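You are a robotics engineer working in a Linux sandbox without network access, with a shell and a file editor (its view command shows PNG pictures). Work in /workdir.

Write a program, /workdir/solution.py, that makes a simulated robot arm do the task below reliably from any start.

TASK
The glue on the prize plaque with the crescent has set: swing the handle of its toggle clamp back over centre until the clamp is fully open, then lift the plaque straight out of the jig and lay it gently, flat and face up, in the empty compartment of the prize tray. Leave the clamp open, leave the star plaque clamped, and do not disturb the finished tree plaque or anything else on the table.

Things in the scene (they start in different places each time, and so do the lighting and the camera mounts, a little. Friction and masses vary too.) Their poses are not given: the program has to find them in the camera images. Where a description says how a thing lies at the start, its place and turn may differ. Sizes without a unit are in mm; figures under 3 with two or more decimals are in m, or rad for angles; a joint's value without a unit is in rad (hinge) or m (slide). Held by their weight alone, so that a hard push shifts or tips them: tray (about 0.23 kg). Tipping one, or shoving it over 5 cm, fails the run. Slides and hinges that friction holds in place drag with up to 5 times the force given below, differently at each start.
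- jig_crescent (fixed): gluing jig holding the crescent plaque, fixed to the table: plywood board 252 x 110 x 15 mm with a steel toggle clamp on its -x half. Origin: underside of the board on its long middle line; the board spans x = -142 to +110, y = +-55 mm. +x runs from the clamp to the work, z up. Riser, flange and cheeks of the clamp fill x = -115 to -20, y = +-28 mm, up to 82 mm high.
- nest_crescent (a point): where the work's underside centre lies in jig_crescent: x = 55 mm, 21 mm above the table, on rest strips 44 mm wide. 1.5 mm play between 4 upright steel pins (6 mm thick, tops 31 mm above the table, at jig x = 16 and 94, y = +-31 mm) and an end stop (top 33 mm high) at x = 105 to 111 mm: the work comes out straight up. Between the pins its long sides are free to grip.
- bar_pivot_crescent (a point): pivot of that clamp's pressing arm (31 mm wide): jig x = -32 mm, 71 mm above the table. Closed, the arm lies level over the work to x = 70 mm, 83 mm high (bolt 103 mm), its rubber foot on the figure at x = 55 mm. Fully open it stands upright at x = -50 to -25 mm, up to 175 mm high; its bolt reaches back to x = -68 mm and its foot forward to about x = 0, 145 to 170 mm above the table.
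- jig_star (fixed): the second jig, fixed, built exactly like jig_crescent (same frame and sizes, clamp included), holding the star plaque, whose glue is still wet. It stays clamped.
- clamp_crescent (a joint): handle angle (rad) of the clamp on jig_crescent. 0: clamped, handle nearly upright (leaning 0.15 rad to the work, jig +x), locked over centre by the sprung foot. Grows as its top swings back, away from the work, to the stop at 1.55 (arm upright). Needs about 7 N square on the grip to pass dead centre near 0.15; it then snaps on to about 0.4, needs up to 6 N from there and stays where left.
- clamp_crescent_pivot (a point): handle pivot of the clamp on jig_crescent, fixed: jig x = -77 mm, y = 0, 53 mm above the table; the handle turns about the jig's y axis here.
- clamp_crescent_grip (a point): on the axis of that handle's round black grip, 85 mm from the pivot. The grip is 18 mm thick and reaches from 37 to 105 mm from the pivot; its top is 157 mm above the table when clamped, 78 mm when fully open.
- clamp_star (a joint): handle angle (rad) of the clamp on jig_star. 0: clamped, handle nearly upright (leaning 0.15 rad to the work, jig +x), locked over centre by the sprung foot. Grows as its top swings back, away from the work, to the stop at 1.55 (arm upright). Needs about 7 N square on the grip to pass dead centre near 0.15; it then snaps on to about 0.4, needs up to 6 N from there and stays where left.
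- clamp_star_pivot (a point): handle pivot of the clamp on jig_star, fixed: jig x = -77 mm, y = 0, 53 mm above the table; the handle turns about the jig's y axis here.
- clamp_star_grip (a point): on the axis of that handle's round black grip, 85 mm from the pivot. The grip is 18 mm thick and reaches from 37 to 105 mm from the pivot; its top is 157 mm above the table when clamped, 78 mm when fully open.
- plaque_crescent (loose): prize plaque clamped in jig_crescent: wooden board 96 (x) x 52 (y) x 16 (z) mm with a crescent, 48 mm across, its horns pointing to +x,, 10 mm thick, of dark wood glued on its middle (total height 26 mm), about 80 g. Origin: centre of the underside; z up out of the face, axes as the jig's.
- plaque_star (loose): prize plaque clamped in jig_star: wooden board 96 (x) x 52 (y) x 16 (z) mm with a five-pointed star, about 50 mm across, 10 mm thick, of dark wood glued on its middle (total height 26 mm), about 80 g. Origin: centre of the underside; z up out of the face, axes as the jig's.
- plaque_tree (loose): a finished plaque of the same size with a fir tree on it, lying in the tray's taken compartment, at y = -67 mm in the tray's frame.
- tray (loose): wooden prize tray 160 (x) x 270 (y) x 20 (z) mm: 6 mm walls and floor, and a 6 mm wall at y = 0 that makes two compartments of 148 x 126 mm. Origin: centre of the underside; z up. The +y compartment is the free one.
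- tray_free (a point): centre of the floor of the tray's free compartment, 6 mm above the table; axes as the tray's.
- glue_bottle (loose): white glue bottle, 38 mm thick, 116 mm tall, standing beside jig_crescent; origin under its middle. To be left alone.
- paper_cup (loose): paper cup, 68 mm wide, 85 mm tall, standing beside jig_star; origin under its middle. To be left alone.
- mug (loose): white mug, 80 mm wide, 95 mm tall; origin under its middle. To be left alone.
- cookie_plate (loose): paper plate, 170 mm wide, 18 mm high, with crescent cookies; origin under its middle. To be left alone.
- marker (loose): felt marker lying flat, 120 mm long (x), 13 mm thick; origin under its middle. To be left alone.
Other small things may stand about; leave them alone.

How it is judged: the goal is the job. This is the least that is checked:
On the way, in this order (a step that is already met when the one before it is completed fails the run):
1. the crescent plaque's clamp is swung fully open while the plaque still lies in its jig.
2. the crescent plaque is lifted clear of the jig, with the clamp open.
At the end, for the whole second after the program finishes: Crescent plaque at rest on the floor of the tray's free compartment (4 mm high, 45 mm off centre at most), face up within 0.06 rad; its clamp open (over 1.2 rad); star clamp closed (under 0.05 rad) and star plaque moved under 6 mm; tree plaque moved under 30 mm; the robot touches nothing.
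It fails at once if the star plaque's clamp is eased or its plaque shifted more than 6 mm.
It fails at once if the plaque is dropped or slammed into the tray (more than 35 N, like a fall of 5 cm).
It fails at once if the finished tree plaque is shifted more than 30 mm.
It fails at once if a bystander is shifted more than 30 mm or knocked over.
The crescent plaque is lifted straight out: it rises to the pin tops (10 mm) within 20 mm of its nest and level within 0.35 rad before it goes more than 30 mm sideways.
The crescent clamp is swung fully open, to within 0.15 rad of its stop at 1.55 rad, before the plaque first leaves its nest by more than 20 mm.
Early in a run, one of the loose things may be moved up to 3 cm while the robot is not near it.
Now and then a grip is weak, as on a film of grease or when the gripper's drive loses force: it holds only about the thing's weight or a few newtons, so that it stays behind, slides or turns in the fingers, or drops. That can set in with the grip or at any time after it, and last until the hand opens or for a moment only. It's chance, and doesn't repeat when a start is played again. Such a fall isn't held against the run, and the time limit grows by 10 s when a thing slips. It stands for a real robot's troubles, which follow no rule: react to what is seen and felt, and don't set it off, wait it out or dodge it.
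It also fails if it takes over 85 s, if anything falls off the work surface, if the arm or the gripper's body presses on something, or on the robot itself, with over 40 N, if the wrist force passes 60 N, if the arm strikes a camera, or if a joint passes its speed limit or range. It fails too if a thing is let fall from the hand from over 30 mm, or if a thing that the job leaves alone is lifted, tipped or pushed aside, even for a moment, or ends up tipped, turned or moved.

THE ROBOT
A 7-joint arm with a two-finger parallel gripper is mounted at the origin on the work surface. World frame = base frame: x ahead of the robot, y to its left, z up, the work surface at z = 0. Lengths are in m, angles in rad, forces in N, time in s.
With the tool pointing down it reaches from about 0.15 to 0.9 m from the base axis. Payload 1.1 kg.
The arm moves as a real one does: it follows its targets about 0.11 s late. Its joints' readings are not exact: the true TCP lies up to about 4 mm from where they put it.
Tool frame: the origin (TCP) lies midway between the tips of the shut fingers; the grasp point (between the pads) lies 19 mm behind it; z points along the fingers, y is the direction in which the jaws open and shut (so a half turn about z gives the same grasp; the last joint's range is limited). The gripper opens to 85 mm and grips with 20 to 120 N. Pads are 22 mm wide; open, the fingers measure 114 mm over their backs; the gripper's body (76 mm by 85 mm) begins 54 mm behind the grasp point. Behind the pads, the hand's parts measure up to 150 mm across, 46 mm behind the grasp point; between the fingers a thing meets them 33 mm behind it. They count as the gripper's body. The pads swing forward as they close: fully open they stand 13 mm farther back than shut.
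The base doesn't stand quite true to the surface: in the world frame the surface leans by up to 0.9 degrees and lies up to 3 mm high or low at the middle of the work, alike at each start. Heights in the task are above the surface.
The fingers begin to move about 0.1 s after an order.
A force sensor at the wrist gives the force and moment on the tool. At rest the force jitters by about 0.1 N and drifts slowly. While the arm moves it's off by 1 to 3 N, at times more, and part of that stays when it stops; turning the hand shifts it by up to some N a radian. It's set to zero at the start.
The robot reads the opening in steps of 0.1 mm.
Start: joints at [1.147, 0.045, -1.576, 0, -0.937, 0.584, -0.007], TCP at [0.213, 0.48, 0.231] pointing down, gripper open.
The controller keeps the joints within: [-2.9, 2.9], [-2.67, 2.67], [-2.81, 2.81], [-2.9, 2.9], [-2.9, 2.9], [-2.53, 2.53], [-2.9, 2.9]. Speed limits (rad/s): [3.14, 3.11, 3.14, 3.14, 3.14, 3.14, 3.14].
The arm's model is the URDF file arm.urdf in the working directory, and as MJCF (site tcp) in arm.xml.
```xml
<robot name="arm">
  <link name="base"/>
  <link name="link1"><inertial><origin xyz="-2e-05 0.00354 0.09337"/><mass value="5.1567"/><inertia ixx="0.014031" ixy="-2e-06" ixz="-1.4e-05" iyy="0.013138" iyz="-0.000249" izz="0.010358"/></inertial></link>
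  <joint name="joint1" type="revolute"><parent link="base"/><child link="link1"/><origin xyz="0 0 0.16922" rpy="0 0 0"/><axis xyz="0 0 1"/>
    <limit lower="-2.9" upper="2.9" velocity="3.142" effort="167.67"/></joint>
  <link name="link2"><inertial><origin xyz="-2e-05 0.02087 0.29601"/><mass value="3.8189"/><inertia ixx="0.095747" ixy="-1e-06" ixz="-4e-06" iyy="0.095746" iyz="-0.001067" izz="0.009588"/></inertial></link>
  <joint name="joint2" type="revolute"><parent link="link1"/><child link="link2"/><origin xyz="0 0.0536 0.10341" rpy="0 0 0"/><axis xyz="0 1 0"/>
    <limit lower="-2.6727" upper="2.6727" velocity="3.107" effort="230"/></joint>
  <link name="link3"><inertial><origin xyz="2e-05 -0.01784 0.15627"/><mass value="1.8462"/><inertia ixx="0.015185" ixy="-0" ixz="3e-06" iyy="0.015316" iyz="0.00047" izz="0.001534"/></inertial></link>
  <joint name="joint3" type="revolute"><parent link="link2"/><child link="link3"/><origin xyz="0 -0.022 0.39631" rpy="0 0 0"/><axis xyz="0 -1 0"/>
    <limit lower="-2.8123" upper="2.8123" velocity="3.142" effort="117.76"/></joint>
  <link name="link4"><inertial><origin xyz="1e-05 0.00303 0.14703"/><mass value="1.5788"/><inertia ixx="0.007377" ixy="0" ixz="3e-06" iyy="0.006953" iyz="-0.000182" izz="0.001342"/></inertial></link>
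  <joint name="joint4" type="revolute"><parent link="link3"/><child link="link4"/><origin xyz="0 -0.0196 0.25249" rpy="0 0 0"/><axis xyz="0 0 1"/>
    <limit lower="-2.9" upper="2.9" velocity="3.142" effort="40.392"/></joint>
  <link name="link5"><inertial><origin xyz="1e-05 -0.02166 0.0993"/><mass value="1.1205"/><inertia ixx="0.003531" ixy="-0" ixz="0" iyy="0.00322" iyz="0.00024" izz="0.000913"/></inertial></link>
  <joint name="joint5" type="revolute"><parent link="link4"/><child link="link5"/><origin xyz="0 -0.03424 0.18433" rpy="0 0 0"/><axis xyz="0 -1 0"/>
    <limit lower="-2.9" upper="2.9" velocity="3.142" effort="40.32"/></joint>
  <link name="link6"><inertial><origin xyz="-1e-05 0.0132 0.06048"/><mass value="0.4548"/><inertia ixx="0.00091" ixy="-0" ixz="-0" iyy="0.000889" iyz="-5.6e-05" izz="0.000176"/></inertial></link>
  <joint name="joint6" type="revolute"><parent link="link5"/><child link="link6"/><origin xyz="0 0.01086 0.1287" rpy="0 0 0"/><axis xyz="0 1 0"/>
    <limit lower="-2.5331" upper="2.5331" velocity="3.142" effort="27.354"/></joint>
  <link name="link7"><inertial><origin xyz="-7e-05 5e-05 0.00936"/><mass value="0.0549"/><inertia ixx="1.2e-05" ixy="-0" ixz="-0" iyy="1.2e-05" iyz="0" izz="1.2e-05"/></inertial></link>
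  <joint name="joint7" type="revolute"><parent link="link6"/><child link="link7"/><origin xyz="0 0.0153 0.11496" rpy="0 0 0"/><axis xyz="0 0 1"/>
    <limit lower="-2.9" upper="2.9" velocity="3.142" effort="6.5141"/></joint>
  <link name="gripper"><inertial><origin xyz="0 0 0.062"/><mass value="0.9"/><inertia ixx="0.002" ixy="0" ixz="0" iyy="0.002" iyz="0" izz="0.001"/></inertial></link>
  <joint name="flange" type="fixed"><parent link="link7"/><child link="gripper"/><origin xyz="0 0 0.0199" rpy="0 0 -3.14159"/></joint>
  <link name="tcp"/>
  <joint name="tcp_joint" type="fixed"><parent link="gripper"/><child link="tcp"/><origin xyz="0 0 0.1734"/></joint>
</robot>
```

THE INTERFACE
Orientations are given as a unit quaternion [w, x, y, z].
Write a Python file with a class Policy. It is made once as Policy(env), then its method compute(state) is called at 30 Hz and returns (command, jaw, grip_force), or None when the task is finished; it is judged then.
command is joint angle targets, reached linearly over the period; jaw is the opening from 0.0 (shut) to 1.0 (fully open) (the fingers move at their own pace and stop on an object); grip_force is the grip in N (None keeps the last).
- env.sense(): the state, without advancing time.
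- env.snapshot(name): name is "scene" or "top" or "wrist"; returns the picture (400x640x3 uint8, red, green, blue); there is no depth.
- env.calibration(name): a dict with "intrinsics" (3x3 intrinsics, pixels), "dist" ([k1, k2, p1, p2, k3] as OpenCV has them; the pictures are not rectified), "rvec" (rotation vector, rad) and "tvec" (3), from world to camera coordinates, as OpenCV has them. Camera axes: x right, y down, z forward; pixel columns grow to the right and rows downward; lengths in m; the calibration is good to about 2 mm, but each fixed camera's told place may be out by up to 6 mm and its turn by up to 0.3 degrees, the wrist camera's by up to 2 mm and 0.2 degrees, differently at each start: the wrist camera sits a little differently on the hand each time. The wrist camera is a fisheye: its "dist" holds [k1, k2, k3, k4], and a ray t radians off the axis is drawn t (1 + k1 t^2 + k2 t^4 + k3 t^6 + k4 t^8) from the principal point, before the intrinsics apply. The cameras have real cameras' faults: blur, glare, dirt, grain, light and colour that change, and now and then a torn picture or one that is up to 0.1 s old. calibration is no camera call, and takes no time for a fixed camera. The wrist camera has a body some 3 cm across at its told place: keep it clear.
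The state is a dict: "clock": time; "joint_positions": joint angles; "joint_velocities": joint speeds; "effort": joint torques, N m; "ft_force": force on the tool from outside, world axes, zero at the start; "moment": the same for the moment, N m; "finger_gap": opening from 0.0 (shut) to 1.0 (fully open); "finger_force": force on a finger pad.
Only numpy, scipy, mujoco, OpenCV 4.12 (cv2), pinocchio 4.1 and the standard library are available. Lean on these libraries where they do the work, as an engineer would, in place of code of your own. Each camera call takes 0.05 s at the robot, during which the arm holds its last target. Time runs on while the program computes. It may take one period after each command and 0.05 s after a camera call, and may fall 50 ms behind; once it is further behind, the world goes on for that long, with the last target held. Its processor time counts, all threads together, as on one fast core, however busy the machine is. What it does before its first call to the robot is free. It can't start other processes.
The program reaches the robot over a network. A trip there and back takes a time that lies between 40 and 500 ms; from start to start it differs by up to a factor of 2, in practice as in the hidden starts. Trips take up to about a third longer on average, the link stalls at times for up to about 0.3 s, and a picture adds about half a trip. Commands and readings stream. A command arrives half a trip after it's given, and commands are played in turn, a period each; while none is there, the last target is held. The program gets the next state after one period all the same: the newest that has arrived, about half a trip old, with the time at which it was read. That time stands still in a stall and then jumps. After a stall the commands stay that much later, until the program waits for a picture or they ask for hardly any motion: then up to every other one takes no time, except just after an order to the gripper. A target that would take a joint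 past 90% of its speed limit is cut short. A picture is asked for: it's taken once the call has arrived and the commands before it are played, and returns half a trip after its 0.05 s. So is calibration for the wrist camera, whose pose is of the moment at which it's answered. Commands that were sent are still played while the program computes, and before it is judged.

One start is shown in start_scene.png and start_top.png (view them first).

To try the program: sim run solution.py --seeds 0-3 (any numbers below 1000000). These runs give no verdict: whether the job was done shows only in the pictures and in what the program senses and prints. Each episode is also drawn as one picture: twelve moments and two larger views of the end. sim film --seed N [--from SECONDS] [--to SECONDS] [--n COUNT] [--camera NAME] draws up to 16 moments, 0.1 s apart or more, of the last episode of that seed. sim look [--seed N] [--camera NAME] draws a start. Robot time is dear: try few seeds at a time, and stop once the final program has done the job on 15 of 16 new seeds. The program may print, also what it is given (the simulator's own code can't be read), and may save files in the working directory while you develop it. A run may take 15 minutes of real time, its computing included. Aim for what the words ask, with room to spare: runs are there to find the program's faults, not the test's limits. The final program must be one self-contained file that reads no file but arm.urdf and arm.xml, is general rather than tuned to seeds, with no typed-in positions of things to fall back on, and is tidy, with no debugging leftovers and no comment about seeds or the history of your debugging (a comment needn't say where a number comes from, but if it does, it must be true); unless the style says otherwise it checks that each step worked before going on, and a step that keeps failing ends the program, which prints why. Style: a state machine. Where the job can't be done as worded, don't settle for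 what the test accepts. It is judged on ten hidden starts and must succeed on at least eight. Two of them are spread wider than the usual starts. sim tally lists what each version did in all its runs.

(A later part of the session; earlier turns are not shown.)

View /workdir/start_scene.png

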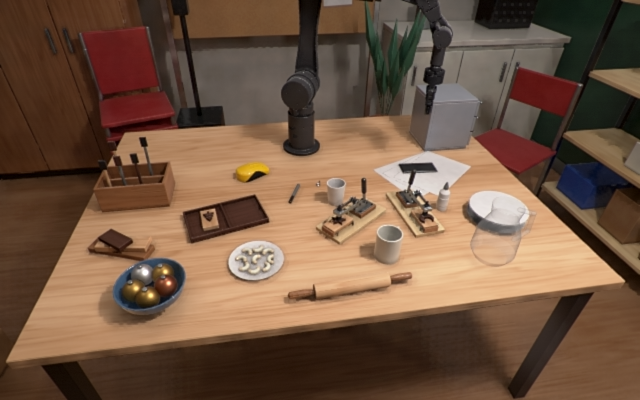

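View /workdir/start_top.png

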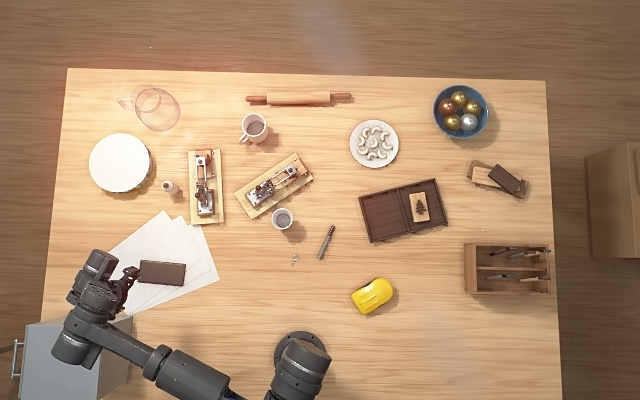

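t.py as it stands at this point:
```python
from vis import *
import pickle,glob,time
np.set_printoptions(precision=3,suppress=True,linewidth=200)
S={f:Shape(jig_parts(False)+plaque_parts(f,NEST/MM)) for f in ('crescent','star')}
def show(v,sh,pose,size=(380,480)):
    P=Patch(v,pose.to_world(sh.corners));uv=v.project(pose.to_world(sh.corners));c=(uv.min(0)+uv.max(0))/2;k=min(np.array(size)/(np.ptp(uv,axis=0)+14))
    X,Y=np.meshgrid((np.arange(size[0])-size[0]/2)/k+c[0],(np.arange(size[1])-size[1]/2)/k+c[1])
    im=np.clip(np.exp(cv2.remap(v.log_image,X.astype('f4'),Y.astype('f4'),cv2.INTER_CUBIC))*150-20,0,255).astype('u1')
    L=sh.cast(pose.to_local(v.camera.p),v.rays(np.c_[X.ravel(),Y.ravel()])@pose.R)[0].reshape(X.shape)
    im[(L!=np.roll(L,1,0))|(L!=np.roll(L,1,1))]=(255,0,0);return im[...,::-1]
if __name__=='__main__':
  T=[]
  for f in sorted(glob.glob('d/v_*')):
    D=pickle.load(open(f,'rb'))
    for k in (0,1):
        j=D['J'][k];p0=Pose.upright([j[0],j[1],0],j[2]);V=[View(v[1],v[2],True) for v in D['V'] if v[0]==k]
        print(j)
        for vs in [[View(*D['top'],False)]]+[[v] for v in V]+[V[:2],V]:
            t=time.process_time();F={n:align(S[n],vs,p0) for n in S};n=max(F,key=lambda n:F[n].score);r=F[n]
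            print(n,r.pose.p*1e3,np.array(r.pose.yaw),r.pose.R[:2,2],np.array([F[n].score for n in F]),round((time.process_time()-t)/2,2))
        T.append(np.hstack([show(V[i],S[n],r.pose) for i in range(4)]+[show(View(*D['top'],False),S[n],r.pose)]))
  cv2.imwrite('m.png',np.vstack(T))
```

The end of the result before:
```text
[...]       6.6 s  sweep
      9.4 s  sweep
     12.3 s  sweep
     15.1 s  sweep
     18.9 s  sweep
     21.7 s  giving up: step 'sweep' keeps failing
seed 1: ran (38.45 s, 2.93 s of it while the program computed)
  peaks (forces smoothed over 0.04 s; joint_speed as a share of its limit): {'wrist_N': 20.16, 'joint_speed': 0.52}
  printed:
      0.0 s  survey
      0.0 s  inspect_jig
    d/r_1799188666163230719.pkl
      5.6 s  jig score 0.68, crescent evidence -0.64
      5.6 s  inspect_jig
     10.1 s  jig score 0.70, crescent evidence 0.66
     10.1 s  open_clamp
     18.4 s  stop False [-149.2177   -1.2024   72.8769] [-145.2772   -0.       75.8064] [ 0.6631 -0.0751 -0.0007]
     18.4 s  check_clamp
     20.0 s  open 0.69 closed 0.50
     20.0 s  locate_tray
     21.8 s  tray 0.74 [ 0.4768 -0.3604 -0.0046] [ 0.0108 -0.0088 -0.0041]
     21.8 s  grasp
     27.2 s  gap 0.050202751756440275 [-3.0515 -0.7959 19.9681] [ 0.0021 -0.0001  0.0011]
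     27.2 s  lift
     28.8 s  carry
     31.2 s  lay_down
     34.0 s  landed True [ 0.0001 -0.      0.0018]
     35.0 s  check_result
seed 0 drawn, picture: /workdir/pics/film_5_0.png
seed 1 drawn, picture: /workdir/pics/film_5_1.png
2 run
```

```bash
cd /workdir; cat > v.py <<'E'
import sys,pickle,numpy as np,cv2,glob
np.set_printoptions(precision=1,suppress=True,linewidth=200)
def load(k): return pickle.load(open(glob.glob(f'd/r_*{k}.pkl')[0],'rb'))
if __name__=='__main__':
  if sys.argv[1]=='p':
    I=[]
    for k in sys.argv[2:]:
      for p in load(k)['P']:
        i=np.ascontiguousarray(p['im'][:330,130:510,::-1]);cv2.putText(i,p['state'][:20],(5,320),0,.6,(0,255,0),2);I.append(i)
    I+=[I[0]*0]*(-len(I)%5);cv2.imwrite('m.png',np.vstack([np.hstack(I[i:i+5]) for i in range(0,len(I),5)]))
  else:
    D=load(sys.argv[2]);p,R=D['jig'];a,b,n=map(float,sys.argv[3:6])
    for r in D['L'][(D['L'][:,0]>=a)&(D['L'][:,0]<=b)][::int(n)]: print('%.2f'%r[0],(r[1:4]-p)@R*1e3,(r[4:7]-p)@R*1e3,r[9:12]@R,'%.1f %.1f'%(r[12]*1e3,r[13]))
E
python v.py p 6912412 3230719; python v.py l 3230719 12 19 4;python v.py l 3230719 25 29 2; python v.py l 3230719 33 35 2
```

View /workdir/m.png

```text
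12.00 [-31.6   0.2 126.2] [-35.6  -0.  129.7] [-0.  -0.8 -0.4] 4.0 0.0
12.13 [-34.2   0.3 127.1] [-39.4  -0.  131.1] [ 0.1  0.1 -0.4] 4.0 0.0
12.27 [-37.3   0.2 129.5] [-44.   -0.  132.5] [ 0.3  0.4 -0.5] 4.0 0.0
12.40 [-41.5   0.2 131.5] [-49.4  -0.  133.8] [-0.2 -0.4  0.6] 4.0 0.0
12.53 [-45.6  -0.1 133. ] [-55.5  -0.  134.8] [ 9.9  3.4 -6. ] 4.0 4.9
12.67 [-48.8  -0.1 133.6] [-62.3   0.  135.4] [11.   1.3 -5.9] 4.0 5.1
12.80 [-55.2  -0.1 134.5] [-69.6  -0.  135.4] [ 8.9  0.9 -5.5] 4.0 4.3
12.93 [-62.8  -0.1 135.2] [-77.3  -0.  134.7] [ 6.8 -0.1 -2.4] 4.0 2.8
13.07 [-71.   -0.1 135.3] [-85.1   0.  133.3] [ 3.4 -0.4 -1. ] 4.0 1.9
13.20 [-79.1  -0.3 134.6] [-92.8  -0.  131. ] [5.5 0.2 0.6] 4.0 3.2
13.33 [-86.1  -0.6 133.4] [-100.3   -0.   128. ] [11.7  1.4  1.7] 4.0 6.5
13.47 [-93.   -0.7 131.6] [-107.5   -0.   124.3] [11.2  0.4  4. ] 4.0 7.6
13.60 [-100.4   -0.8  128.9] [-114.    -0.   120.1] [10.6  0.9  6. ] 4.0 7.2
13.73 [-107.5   -0.9  125.4] [-119.9   -0.   115.4] [9.8 1.1 8.7] 4.0 7.2
13.87 [-114.1   -0.9  121.4] [-125.1   -0.   110.6] [ 7.9  0.5 10.9] 4.0 7.2
14.00 [-120.1   -0.9  117. ] [-129.4   -0.   105.7] [ 5.1  0.1 13.1] 4.0 7.1
14.13 [-125.6   -1.   112.3] [-133.1   -0.   101. ] [ 3.7  0.  13.9] 4.0 7.0
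14.27 [-130.4   -1.   107.4] [-136.    -0.    96.7] [ 1.7 -0.4 14.5] 4.0 6.8
14.40 [-134.4   -1.   102.8] [-138.2   -0.    92.9] [ 1.2 -0.3 14. ] 4.0 6.5
14.53 [-137.3   -1.1   98.8] [-139.8   -0.    89.8] [ 0.7  0.  12.5] 4.0 6.3
14.67 [-139.4   -1.1   95.7] [-141.    -0.    87.4] [ 0.6 -0.7 12.5] 4.0 6.1
14.80 [-140.9   -1.1   93.2] [-141.7   -0.    85.8] [ 0.3 -0.9 11.9] 4.0 5.9
14.93 [-142.    -1.1   91.4] [-142.    -0.    85.2] [-0.1 -0.5 11.6] 4.0 5.8
15.07 [-142.5   -1.2   90.3] [-142.1   -0.    84.8] [-0.3 -0.4 11.8] 4.0 5.8
15.20 [-142.8   -1.2   89.7] [-142.4   -0.    84.1] [-1.2 -0.  11.7] 4.0 5.8
15.33 [-142.9   -1.3   89. ] [-142.7   -0.    83.4] [ 1.   1.  10.9] 4.0 5.7
15.47 [-143.2   -1.3   88.3] [-143.    -0.    82.6] [-0.7  0.7 11.6] 4.0 5.7
15.60 [-143.5   -1.3   87.6] [-143.3   -0.    81.9] [-1.2  0.9 11.6] 4.0 5.7
15.73 [-143.8   -1.3   86.9] [-143.5   -0.    81.2] [-1.2  1.2 11.4] 4.0 5.6
15.87 [-144.1   -1.3   86.2] [-143.8   -0.    80.5] [-1.9  1.1 11.7] 4.0 5.6
16.00 [-144.4   -1.3   85.6] [-144.    -0.    79.7] [-1.9  0.8 11.6] 4.0 5.6
16.13 [-144.7   -1.3   85. ] [-144.3   -0.    79. ] [-2.2  1.2 11.4] 4.0 5.5
16.27 [-145.    -1.3   84.4] [-144.5   -0.    78.3] [-1.8  1.3 11.4] 4.0 5.5
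16.40 [-145.2   -1.3   83.8] [-144.8   -0.    77.5] [-2.   1.1 11.4] 4.0 5.5
16.53 [-145.5   -1.3   83.3] [-145.    -0.    76.8] [-2.3  1.2 11.1] 4.0 5.4
16.67 [-145.7   -1.3   82.7] [-145.2   -0.    76.1] [-2.3  1.  11.2] 4.0 5.4
16.80 [-146.    -1.3   82.2] [-145.4   -0.    75.3] [-2.2  1.1 11. ] 4.0 5.3
16.93 [-146.2   -1.3   81.6] [-145.6   -0.    74.6] [-2.1  0.9 11.3] 4.0 5.3
17.07 [-146.6   -1.3   80.7] [-145.8   -0.    73.8] [-2.5  1.  10.6] 4.0 5.2
17.20 [-146.9   -1.3   79.9] [-146.    -0.    73.1] [-2.3  0.8 10.4] 4.0 5.2
17.33 [-147.2   -1.3   79.2] [-146.2   -0.    72.4] [-2.7  0.3 10.1] 4.0 5.1
17.47 [-147.4   -1.3   78.4] [-146.4   -0.    71.6] [-2.3  0.  10.2] 4.0 5.1
17.60 [-147.7   -1.3   77.7] [-146.5   -0.    70.9] [-2.6  0.  10.2] 4.0 5.0
17.73 [-148.    -1.2   76.9] [-146.7   -0.    70.1] [-2.2 -0.2 10. ] 4.0 4.9
17.87 [-148.2   -1.2   76.2] [-146.9   -0.    69.3] [-2.2 -0.7  9.9] 4.0 4.9
18.00 [-148.5   -1.2   75.4] [-147.    -0.    68.6] [-2.6 -0.8  9.6] 4.0 4.8
18.13 [-148.7   -1.2   74.7] [-147.1   -0.    67.8] [-2.5 -1.   9.4] 4.0 4.7
18.27 [-148.9   -1.2   73.9] [-147.3   -0.    67.1] [-2.7 -1.3  9.4] 4.0 4.6
18.40 [-149.2   -1.2   73.1] [-147.4   -0.    66.3] [-2.9 -1.6  9.1] 4.0 4.6
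18.53 [-149.4   -1.2   72.3] [-147.4    0.    72. ] [-3.5 -1.2  9.3] 4.0 4.5
18.67 [-149.5   -1.    71.8] [-147.6    0.    99.6] [-0.8 -0.3 -0.4] 11.2 0.0
18.80 [-151.9    2.9   77.7] [-147.8    0.   144. ] [-0.4  0.8 -1.5] 30.9 0.0
18.93 [-151.5    1.9  113.6] [-148.     0.   185.7] [-0.3 -1.2  0.3] 50.7 0.0
25.02 [55.7  1.  98.6] [56.8  0.  59.8] [ 0.3 -1.1 -0.6] 70.0 0.0
25.09 [55.7  1.1 82.8] [56.8  0.  54.6] [ 0.9 -0.4  0.8] 70.0 0.0
25.16 [55.7  1.1 69.8] [56.8  0.  52.4] [ 0.8 -0.5 -0.4] 70.0 0.0
25.23 [55.8  1.1 60.4] [56.8  0.  52. ] [-0.4 -0.1 -0.4] 70.0 0.0
25.29 [56.   0.9 54.8] [56.8  0.  51.8] [-0.1  0.   0. ] 70.0 0.0
25.36 [56.4  0.6 52.4] [56.9  0.  50.8] [-0.1  0.2 -0.6] 70.0 0.0
25.43 [56.8  0.2 52.2] [56.9  0.  48.5] [-0.5  0.4  0.3] 70.0 0.0
25.49 [57.1 -0.2 52.2] [56.9  0.  45. ] [-0.3 -0.  -0.1] 70.0 0.0
25.56 [57.5 -0.6 51.8] [56.9  0.  40.6] [-0.2 -0.1  0.1] 70.0 0.0
25.62 [57.9 -0.9 50.3] [56.9  0.  35.8] [ 0.  -0.4  0.3] 70.0 0.0
25.69 [57.7 -0.7 47. ] [57.   0.  31.1] [-0.  -0.2  0.3] 70.0 0.0
25.76 [57.3 -0.3 42.3] [57.   0.  27.1] [-0.4  0.3 -0.5] 70.0 0.0
25.82 [57.1 -0.  36.9] [57.   0.  24.2] [ 0.1 -0.3  0.6] 70.0 0.0
25.89 [56.8  0.2 31.7] [57.   0.  22.5] [ 0.8  0.1 -0.5] 70.0 0.0
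25.96 [56.7  0.4 27.3] [57.  0. 22.] [-0.2 -0.1  0.8] 70.0 0.0
26.02 [56.6  0.5 24.1] [57.  0. 22.] [0.1 0.  0.1] 70.0 0.0
26.09 [56.6  0.4 22.3] [57.  0. 22.] [ 0.4 -0.6 -0.2] 70.0 0.0
26.16 [56.8  0.3 21.7] [57.  0. 22.] [-0.4 -0.2 -0.1] 70.0 0.0
26.23 [56.9  0.2 21.7] [57.  0. 22.] [-0.2  0.   0.1] 70.0 0.0
26.29 [57.   0.1 21.7] [57.  0. 22.] [-0.2  0.1  0. ] 70.0 0.0
26.36 [57.   0.1 21.7] [57.  0. 22.] [-0.2  0.1 -0. ] 70.0 0.0
26.43 [57.   0.1 21.7] [57.  0. 22.] [-0.3  0.1  0. ] 70.0 0.0
26.49 [57.   0.1 21.7] [57.  0. 22.] [-0.3  0.  -0.1] 67.7 0.0
26.56 [57.   0.1 21.7] [57.  0. 22.] [-0.3  0.1 -0. ] 58.3 0.0
26.62 [57.   0.  21.9] [57.  0. 22.] [-1.5  0.3  1.4] 51.2 21.6
26.69 [57.   0.  21.8] [57.  0. 22.] [-1.2 -0.2  6.5] 51.2 22.4
26.76 [57.   0.  21.8] [57.  0. 22.] [-1.  -0.2  6. ] 51.2 22.3
26.82 [57.   0.  21.8] [57.  0. 22.] [-1.1 -0.2  6. ] 51.2 22.3
26.89 [57.1 -0.1 22.1] [57.  0. 22.] [-3.4  1.7 21.3] 50.2 65.7
26.96 [57.1 -0.1 22.1] [57.  0. 22.] [-3.2  1.5 20. ] 50.2 65.5
27.02 [57.1 -0.1 22.1] [57.  0. 22.] [-3.2  1.4 20. ] 50.2 65.5
27.09 [57.1 -0.1 22.1] [57.  0. 22.] [-3.2  1.5 20. ] 50.2 65.5
27.16 [57.  -0.1 22.1] [57.  0. 22.] [-3.1  1.5 19.9] 50.2 65.5
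27.23 [57.1 -0.1 22.1] [57.  0. 22.] [-3.2  1.4 20. ] 50.2 65.5
27.29 [57.1 -0.1 22.1] [57.   0.  22.8] [-3.1  1.4 20. ] 50.2 65.5
27.36 [57.1 -0.1 22.1] [57.   0.  24.9] [-3.2  1.4 20. ] 50.2 65.5
27.43 [57.1 -0.1 22.1] [57.   0.  28.6] [-3.2  1.4 20. ] 50.2 65.5
27.49 [57.1 -0.1 22.1] [56.9  0.  33.3] [-4.1  2.3 17.5] 50.2 65.2
27.56 [57.  -0.1 22.2] [56.9  0.  38.1] [ 0.1 -1.3  2.1] 50.2 63.6
27.62 [56.2  0.8 22.7] [56.9  0.  42.4] [ 0.1 -0.3 -1.3] 50.2 63.2
27.69 [55.2  1.8 26. ] [56.9  0.  45.3] [-0.6 -0.2 -1.3] 50.2 63.2
27.76 [55.4  1.5 31.9] [56.9  0.  46.8] [-1.1  0.2 -1.3] 50.2 63.2
27.82 [56.4  0.5 38.3] [56.9  0.  47. ] [-1.   0.7  0.4] 50.2 63.2
27.89 [57.1 -0.2 43.3] [56.9  0.  47.6] [-0.2  0.1 -0.6] 50.2 63.2
27.96 [57.3 -0.5 46.1] [56.9  0.  51.2] [-0.2  0.   0. ] 50.2 63.2
28.02 [57.2 -0.3 46.9] [56.8  0.  59.5] [ 0.1  0.2 -0.7] 50.2 63.2
28.09 [56.7  0.1 47.3] [56.7  0.  73. ] [ 0.3 -0.1 -1.1] 50.2 63.2
28.16 [56.   0.8 49.8] [56.6  0.  90.9] [ 0.3  1.  -1.9] 50.2 63.2
28.23 [55.5  1.2 56.9] [ 56.5   0.  112.1] [ 1.   0.2 -1.1] 50.2 63.2
28.29 [55.5  1.2 69.5] [ 56.4   0.  134.7] [-0.6 -0.9 -2.3] 50.2 63.2
28.36 [55.8  0.8 87.4] [ 56.3   0.  156.8] [ 0.2 -2.1 -2.5] 50.2 63.2
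28.43 [ 56.3   0.2 109.1] [ 56.2   0.  176.6] [-1.  -1.5 -0.9] 50.2 63.2
28.49 [ 56.8  -0.3 132.3] [ 56.1   0.1 192.4] [ 2.5 -2.2  0.5] 50.2 63.2
28.56 [ 57.   -0.7 155.1] [ 56.1   0.1 203.3] [-1.1 -2.   0.6] 50.2 63.2
28.62 [ 57.3  -1.  175.9] [ 56.    0.1 209.1] [-1.7 -0.2 -0.7] 50.2 63.2
28.69 [ 57.4  -1.3 192.9] [ 56.    0.1 210.9] [-0.6 -0.2  0.2] 50.2 63.2
28.76 [ 57.5  -1.4 204.8] [ 56.    0.1 211. ] [0.  0.  1.8] 50.2 63.2
28.82 [ 57.2  -1.2 210.8] [ 56.    0.1 211. ] [0.1 0.4 0.1] 50.2 63.2
28.89 [ 56.7  -0.6 212.4] [ 56.    0.1 211. ] [-0.2 -0.2 -0.1] 50.2 63.2
28.96 [ 56.1  -0.  212.3] [ 54.9  -0.1 211. ] [-0.4 -0.1 -0.8] 50.2 63.2
33.02 [-287.2  -41.     8.9] [-287.4  -41.4    7.6] [-0.9  1.  -0.4] 50.2 63.2
33.08 [-287.2  -41.2    8.3] [-287.4  -41.4    7.1] [-1.   0.4 -0.5] 50.2 63.2
33.15 [-287.1  -41.5    8. ] [-287.4  -41.4    6.6] [-0.7  0.8 -0.4] 50.2 63.2
33.22 [-287.   -41.8    7.7] [-287.4  -41.4    6.2] [-0.8  0.5 -0.2] 50.2 63.2
33.28 [-286.9  -42.     7.3] [-287.4  -41.4    5.7] [-0.5  0.  -0.3] 50.2 63.2
33.35 [-286.9  -42.1    6.8] [-287.4  -41.4    5.2] [-0.8  0.5 -0.5] 50.2 63.2
33.42 [-286.9  -42.1    6.3] [-287.4  -41.4    4.8] [-0.8  0.6 -0.7] 50.2 63.2
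33.48 [-287.   -42.1    5.8] [-287.4  -41.4    4.3] [-0.7  0.6 -0.6] 50.2 63.2
33.55 [-287.1  -41.9    5.3] [-287.4  -41.4    3.8] [-0.7  1.1 -0.8] 50.2 63.2
33.62 [-287.2  -41.7    4.8] [-287.4  -41.4    3.4] [-0.6  0.6 -0.5] 50.2 63.2
33.68 [-287.2  -41.6    4.4] [-287.4  -41.4    2.9] [-0.4  0.7 -0.3] 50.2 63.2
33.75 [-287.2  -41.6    3.9] [-287.4  -41.4    2.4] [-0.6  0.6 -0.8] 50.2 63.2
33.82 [-287.3  -41.5    3.4] [-287.4  -41.4    2. ] [-0.3  0.3 -0.7] 50.2 63.2
33.88 [-287.3  -41.5    3. ] [-287.4  -41.4    1.5] [-0.8  0.4 -0.5] 50.2 63.2
33.95 [-287.3  -41.5    2.8] [-287.3  -41.5    2.8] [-1.   1.1  5.6] 50.2 63.9
34.02 [-287.3  -41.5    2.7] [-287.3  -41.5    2.8] [-0.8  2.2  7.4] 50.2 64.1
34.08 [-287.3  -41.5    2.7] [-287.3  -41.5    2.8] [-0.5  1.8  6.5] 50.2 64.1
34.15 [-287.3  -41.5    2.6] [-287.3  -41.5    2.8] [-0.9  0.3 -0.6] 52.5 0.0
34.22 [-287.4  -41.5    2.6] [-287.3  -41.5    2.8] [-0.8  0.4  0.3] 61.9 0.0
34.28 [-287.5  -41.4    2.5] [-287.3  -41.5    2.8] [-0.8  0.5  0.2] 66.0 0.0
34.35 [-287.5  -41.4    2.5] [-287.3  -41.5    2.8] [-0.6  0.3  0.2] 66.0 0.0
34.42 [-287.5  -41.4    2.5] [-287.3  -41.5    2.8] [-0.7  0.4  0.2] 66.0 0.0
34.48 [-287.5  -41.4    2.5] [-287.3  -41.5    3.9] [-0.7  0.4  0.3] 66.0 0.0
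34.55 [-287.5  -41.4    2.5] [-287.3  -41.5    7.3] [-0.6  0.5  0.3] 66.0 0.0
34.62 [-287.5  -41.4    2.5] [-287.3  -41.5   12.9] [-0.6  0.5  0.4] 66.0 0.0
34.68 [-287.6  -40.9    2.5] [-287.4  -41.5   20. ] [-0.8 -0.1  0.2] 66.0 0.0
34.75 [-287.8  -40.3    3.7] [-287.4  -41.5   27.4] [-1.3 -0.2 -0.7] 66.0 0.0
34.82 [-288.3  -38.8    7.6] [-287.4  -41.5   33.9] [-1.2  0.6 -0.8] 66.0 0.0
34.88 [-288.6  -37.8   14.4] [-287.4  -41.5   38.4] [-1.6 -1.2 -2.1] 66.0 0.0
34.95 [-288.3  -39.    23.1] [-287.5  -41.5   40.6] [-1.2  0.  -0.1] 66.0 0.0
```

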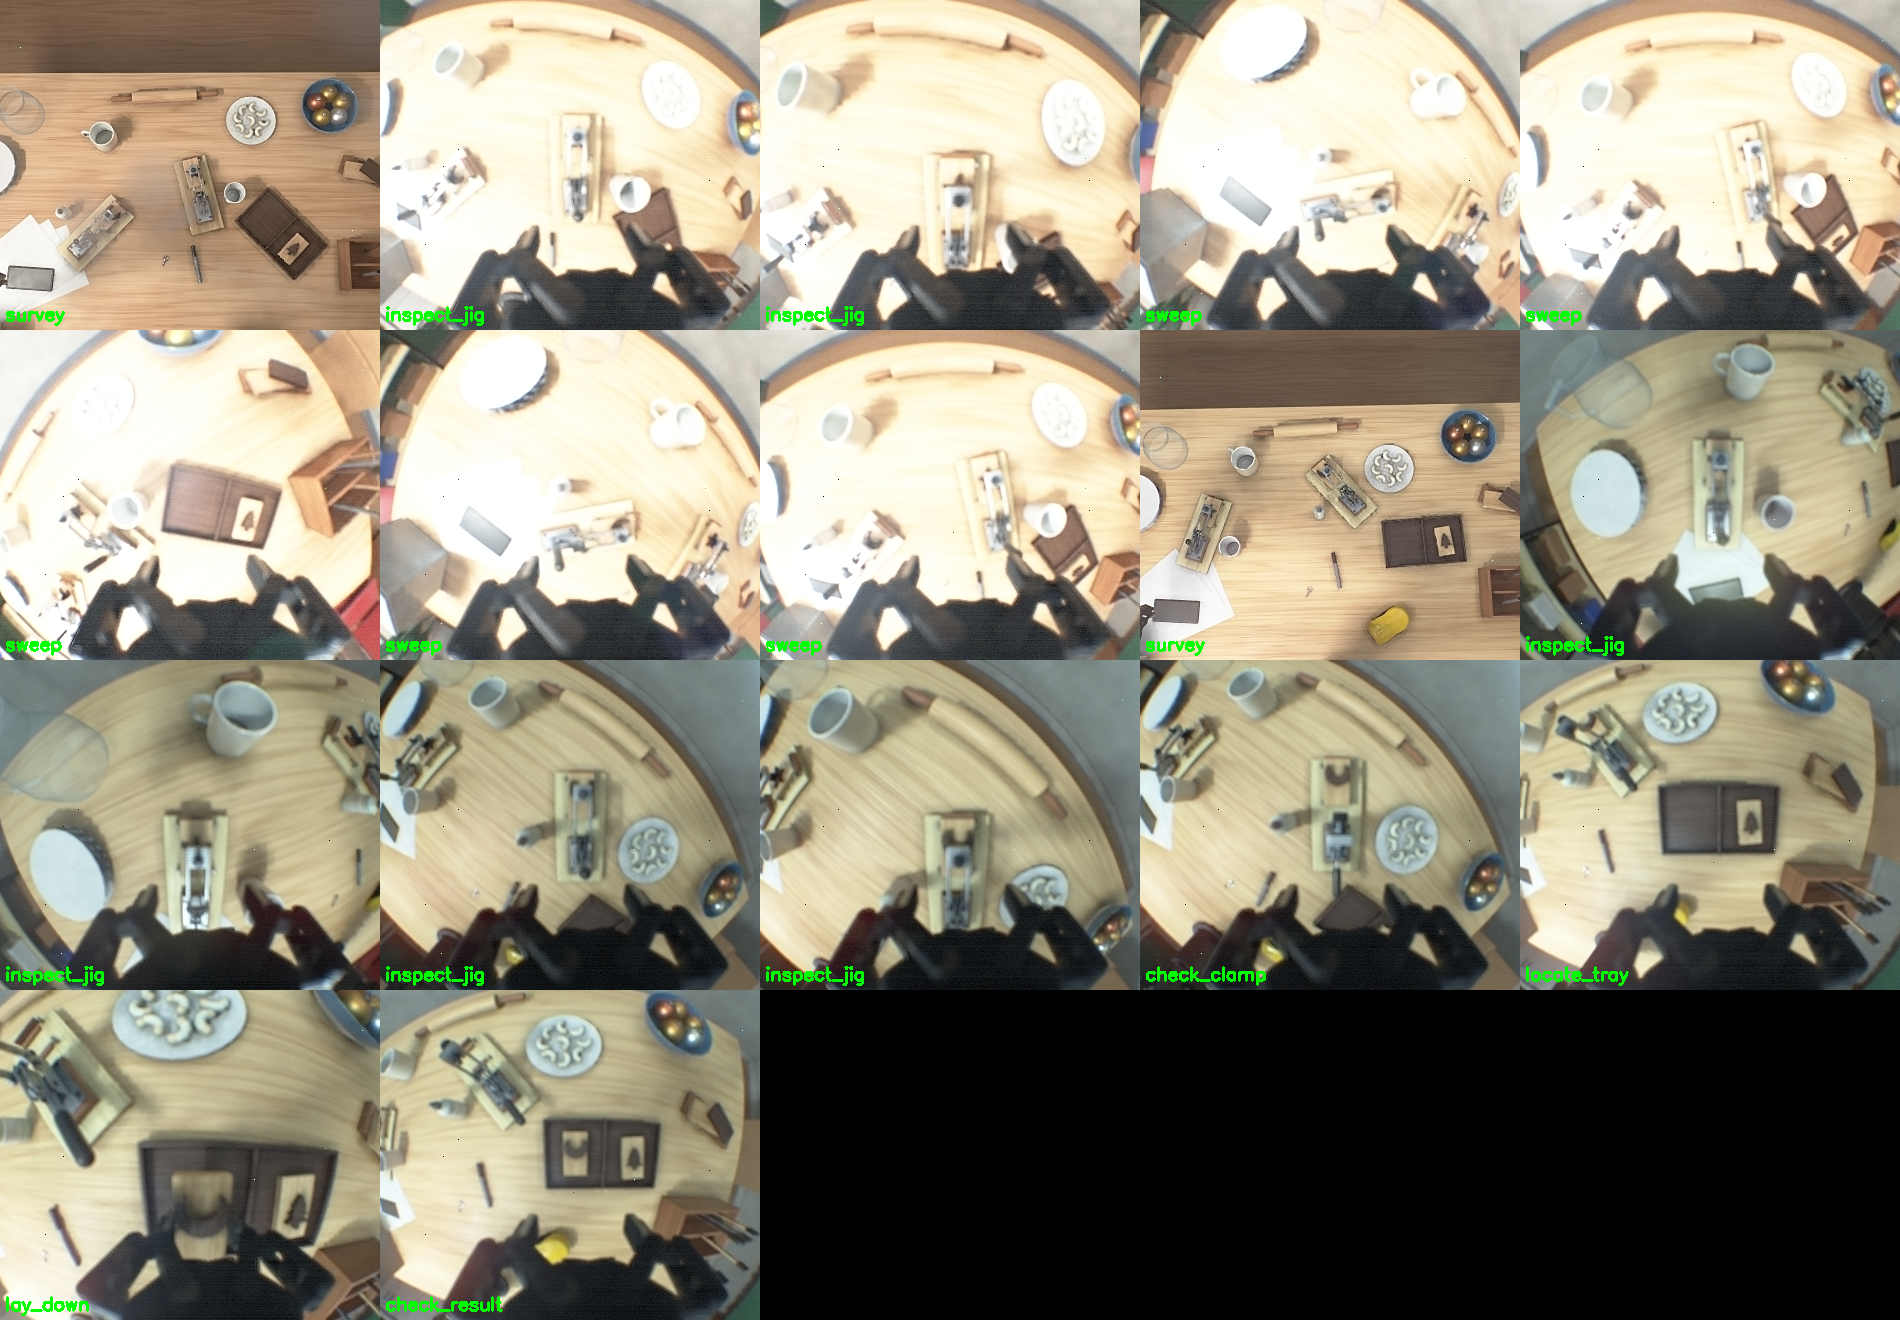

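```bash
cd /workdir; cat > t3.py <<'E'
from t import *
from v import load
np.set_printoptions(precision=3)
cal=pickle.load(open(glob.glob('d/p_*')[0],'rb'))['top'][1]
D=load('6912412');T=[]
for v in [View(p['im'],p['cal'],p['c']=='wrist') for p in (D['P'][0],D['P'][3])]+[View(cv2.imread(f'looks/top_{s}.png')[...,::-1],cal,False) for s in (9,11,39,18,32)]:
    print()
    for m in search(v,JIG_PATTERN,*(((.5,0),(.45,.75)) if not v.on_wrist else (v.camera.p,(.35,.35))),8):
        f=align(CLOSED_JIG['star'],[v],m.pose);g=align(CLOSED_JIG['star'],[v],f.pose);print(np.r_[m.pose.p[:2],m.pose.yaw,m.score],np.r_[f.pose.p[:2],f.pose.yaw,f.score,g.score]);T.append(show(v,CLOSED_JIG['star'],f.pose,(200,200)))
cv2.imwrite('m.png',np.vstack([np.hstack(T[i:i+8]) for i in range(0,len(T),8)]))
cv2.imwrite('m2.png',np.hstack([cv2.imread(f'looks/top_{s}.png') for s in (9,11,39)]))
E
OPENBLAS_NUM_THREADS=1 python t3.py
```

View /workdir/m.png

View /workdir/m2.png

```text

[ 0.555 -0.08   0.262  0.583] [ 0.551 -0.078  0.243  0.696  0.696]
[ 0.05  -0.065 -1.571  0.526] [ 0.051 -0.057 -1.63   0.204  0.215]
[ 0.115 -0.04  -0.131  0.51 ] [ 0.12  -0.038 -0.146  0.055  0.055]
[ 0.435 -0.12  -2.749  0.497] [ 0.423 -0.112 -2.866  0.357  0.356]
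[ 0.75   0.185 -1.309  0.495] [ 0.751  0.178 -1.345  0.28   0.283]
[0.05  0.065 1.571 0.494] [0.05  0.067 1.549 0.121 0.121]
[0.74  0.315 1.44  0.491] [0.731 0.315 1.616 0.317 0.329]
[0.095 0.025 0.916 0.474] [0.081 0.03  1.178 0.163 0.194]

[ 0.425  0.23  -0.785  0.465] [ 0.417  0.242 -0.753  0.486  0.561]
[0.44  0.15  1.178 0.395] [0.421 0.164 0.862 0.506 0.508]
[0.535 0.555 2.618 0.381] [0.541 0.569 2.558 0.332 0.437]
[0.655 0.53  0.131 0.38 ] [0.667 0.534 0.001 0.243 0.285]
[0.415 0.315 0.654 0.369] [0.415 0.313 0.684 0.141 0.15 ]
[ 0.63   0.475 -0.785  0.359] [ 0.637  0.477 -0.615  0.177  0.176]
[0.285 0.5   1.571 0.359] [0.292 0.494 1.455 0.301 0.31 ]
[0.515 0.26  0.916 0.353] [0.515 0.257 1.047 0.131 0.134]

[0.52  0.1   0.916 0.637] [0.517 0.096 0.931 0.603 0.603]
[ 0.45  -0.01  -2.094  0.578] [ 0.441 -0.009 -2.192  0.288  0.29 ]
[ 0.05  -0.065 -1.571  0.566] [ 0.038 -0.06  -1.66   0.208  0.213]
[ 0.425  0.275 -2.356  0.539] [ 0.422  0.281 -2.49   0.27   0.261]
[0.53  0.345 0.393 0.527] [0.517 0.345 0.455 0.387 0.446]
[0.05  0.07  1.571 0.511] [0.049 0.061 1.649 0.144 0.145]
[ 0.41   0.035 -2.88   0.479] [ 0.418  0.033 -2.762  0.106  0.098]
[ 0.585 -0.095 -1.44   0.442] [ 0.588 -0.098 -1.399  0.182  0.179]

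[ 0.555  0.405 -0.131  0.617] [ 0.548  0.399 -0.215  0.586  0.591]
[ 0.76   0.175 -1.178  0.527] [ 0.75   0.175 -1.344  0.424  0.443]
[0.685 0.28  2.356 0.514] [0.694 0.288 2.252 0.192 0.203]
[0.745 0.3   1.44  0.474] [0.736 0.307 1.632 0.308 0.302]
[ 0.425  0.415 -3.142  0.471] [0.42  0.427 2.943 0.318 0.328]
[ 0.48   0.35  -1.963  0.461] [ 0.478  0.349 -1.957  0.192  0.194]
[ 0.805  0.215 -0.262  0.459] [ 0.81   0.202 -0.409  0.205  0.247]
[ 0.68   0.22  -3.011  0.428] [ 0.683  0.224 -3.052  0.285  0.291]

[0.05  0.085 1.571 0.552] [0.051 0.083 1.508 0.092 0.1  ]
[ 0.05  -0.045 -1.571  0.545] [ 0.043 -0.044 -1.721  0.142  0.156]
[0.705 0.29  2.225 0.525] [0.71  0.285 2.263 0.271 0.281]
[0.115 0.06  0.131 0.51 ] [0.106 0.063 0.196 0.074 0.08 ]
[0.635 0.05  2.749 0.508] [0.638 0.042 2.833 0.358 0.362]
[ 0.8    0.19  -0.654  0.508] [ 0.801  0.191 -0.706  0.217  0.227]
[ 0.1   -0.01  -0.916  0.499] [ 0.103 -0.011 -0.97   0.153  0.151]
[0.69  0.09  1.963 0.487] [0.689 0.086 1.874 0.303 0.318]

[0.57  0.345 0.131 0.558] [0.564 0.342 0.151 0.642 0.642]
[ 0.455  0.295 -2.487  0.503] [ 0.455  0.303 -2.581  0.194  0.265]
[ 0.05   0.395 -1.571  0.491] [ 0.044  0.401 -1.652  0.088  0.099]
[ 0.45  -0.365 -0.785  0.471] [ 0.442 -0.356 -0.711  0.687  0.691]
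[ 0.37  -0.265  2.094  0.468] [ 0.356 -0.275  2.386  0.374  0.379]
[ 0.79   0.16  -1.178  0.457] [ 0.792  0.159 -1.358  0.188  0.203]
[0.05  0.525 1.571 0.445] [0.063 0.519 1.438 0.097 0.1  ]
[ 0.83   0.205 -0.262  0.437] [ 0.838  0.204 -0.312  0.186  0.193]

[ 0.485 -0.35  -0.262  0.617] [ 0.478 -0.347 -0.289  0.681  0.681]
[ 0.355 -0.315  2.88   0.564] [ 0.349 -0.31   2.863  0.478  0.479]
[ 0.535 -0.445 -1.702  0.498] [ 0.534 -0.453 -1.624  0.111  0.105]
[ 0.56  -0.315  1.309  0.494] [ 0.553 -0.315  1.317  0.206  0.197]
[ 0.445 -0.285  1.44   0.488] [ 0.443 -0.289  1.378  0.29   0.283]
[0.115 0.055 0.131 0.477] [0.105 0.058 0.245 0.045 0.06 ]
[0.6   0.435 0.    0.467] [ 0.595  0.437 -0.036  0.482  0.479]
[ 0.675  0.35  -1.309  0.456] [ 0.659  0.36  -1.365  0.167  0.172]
```

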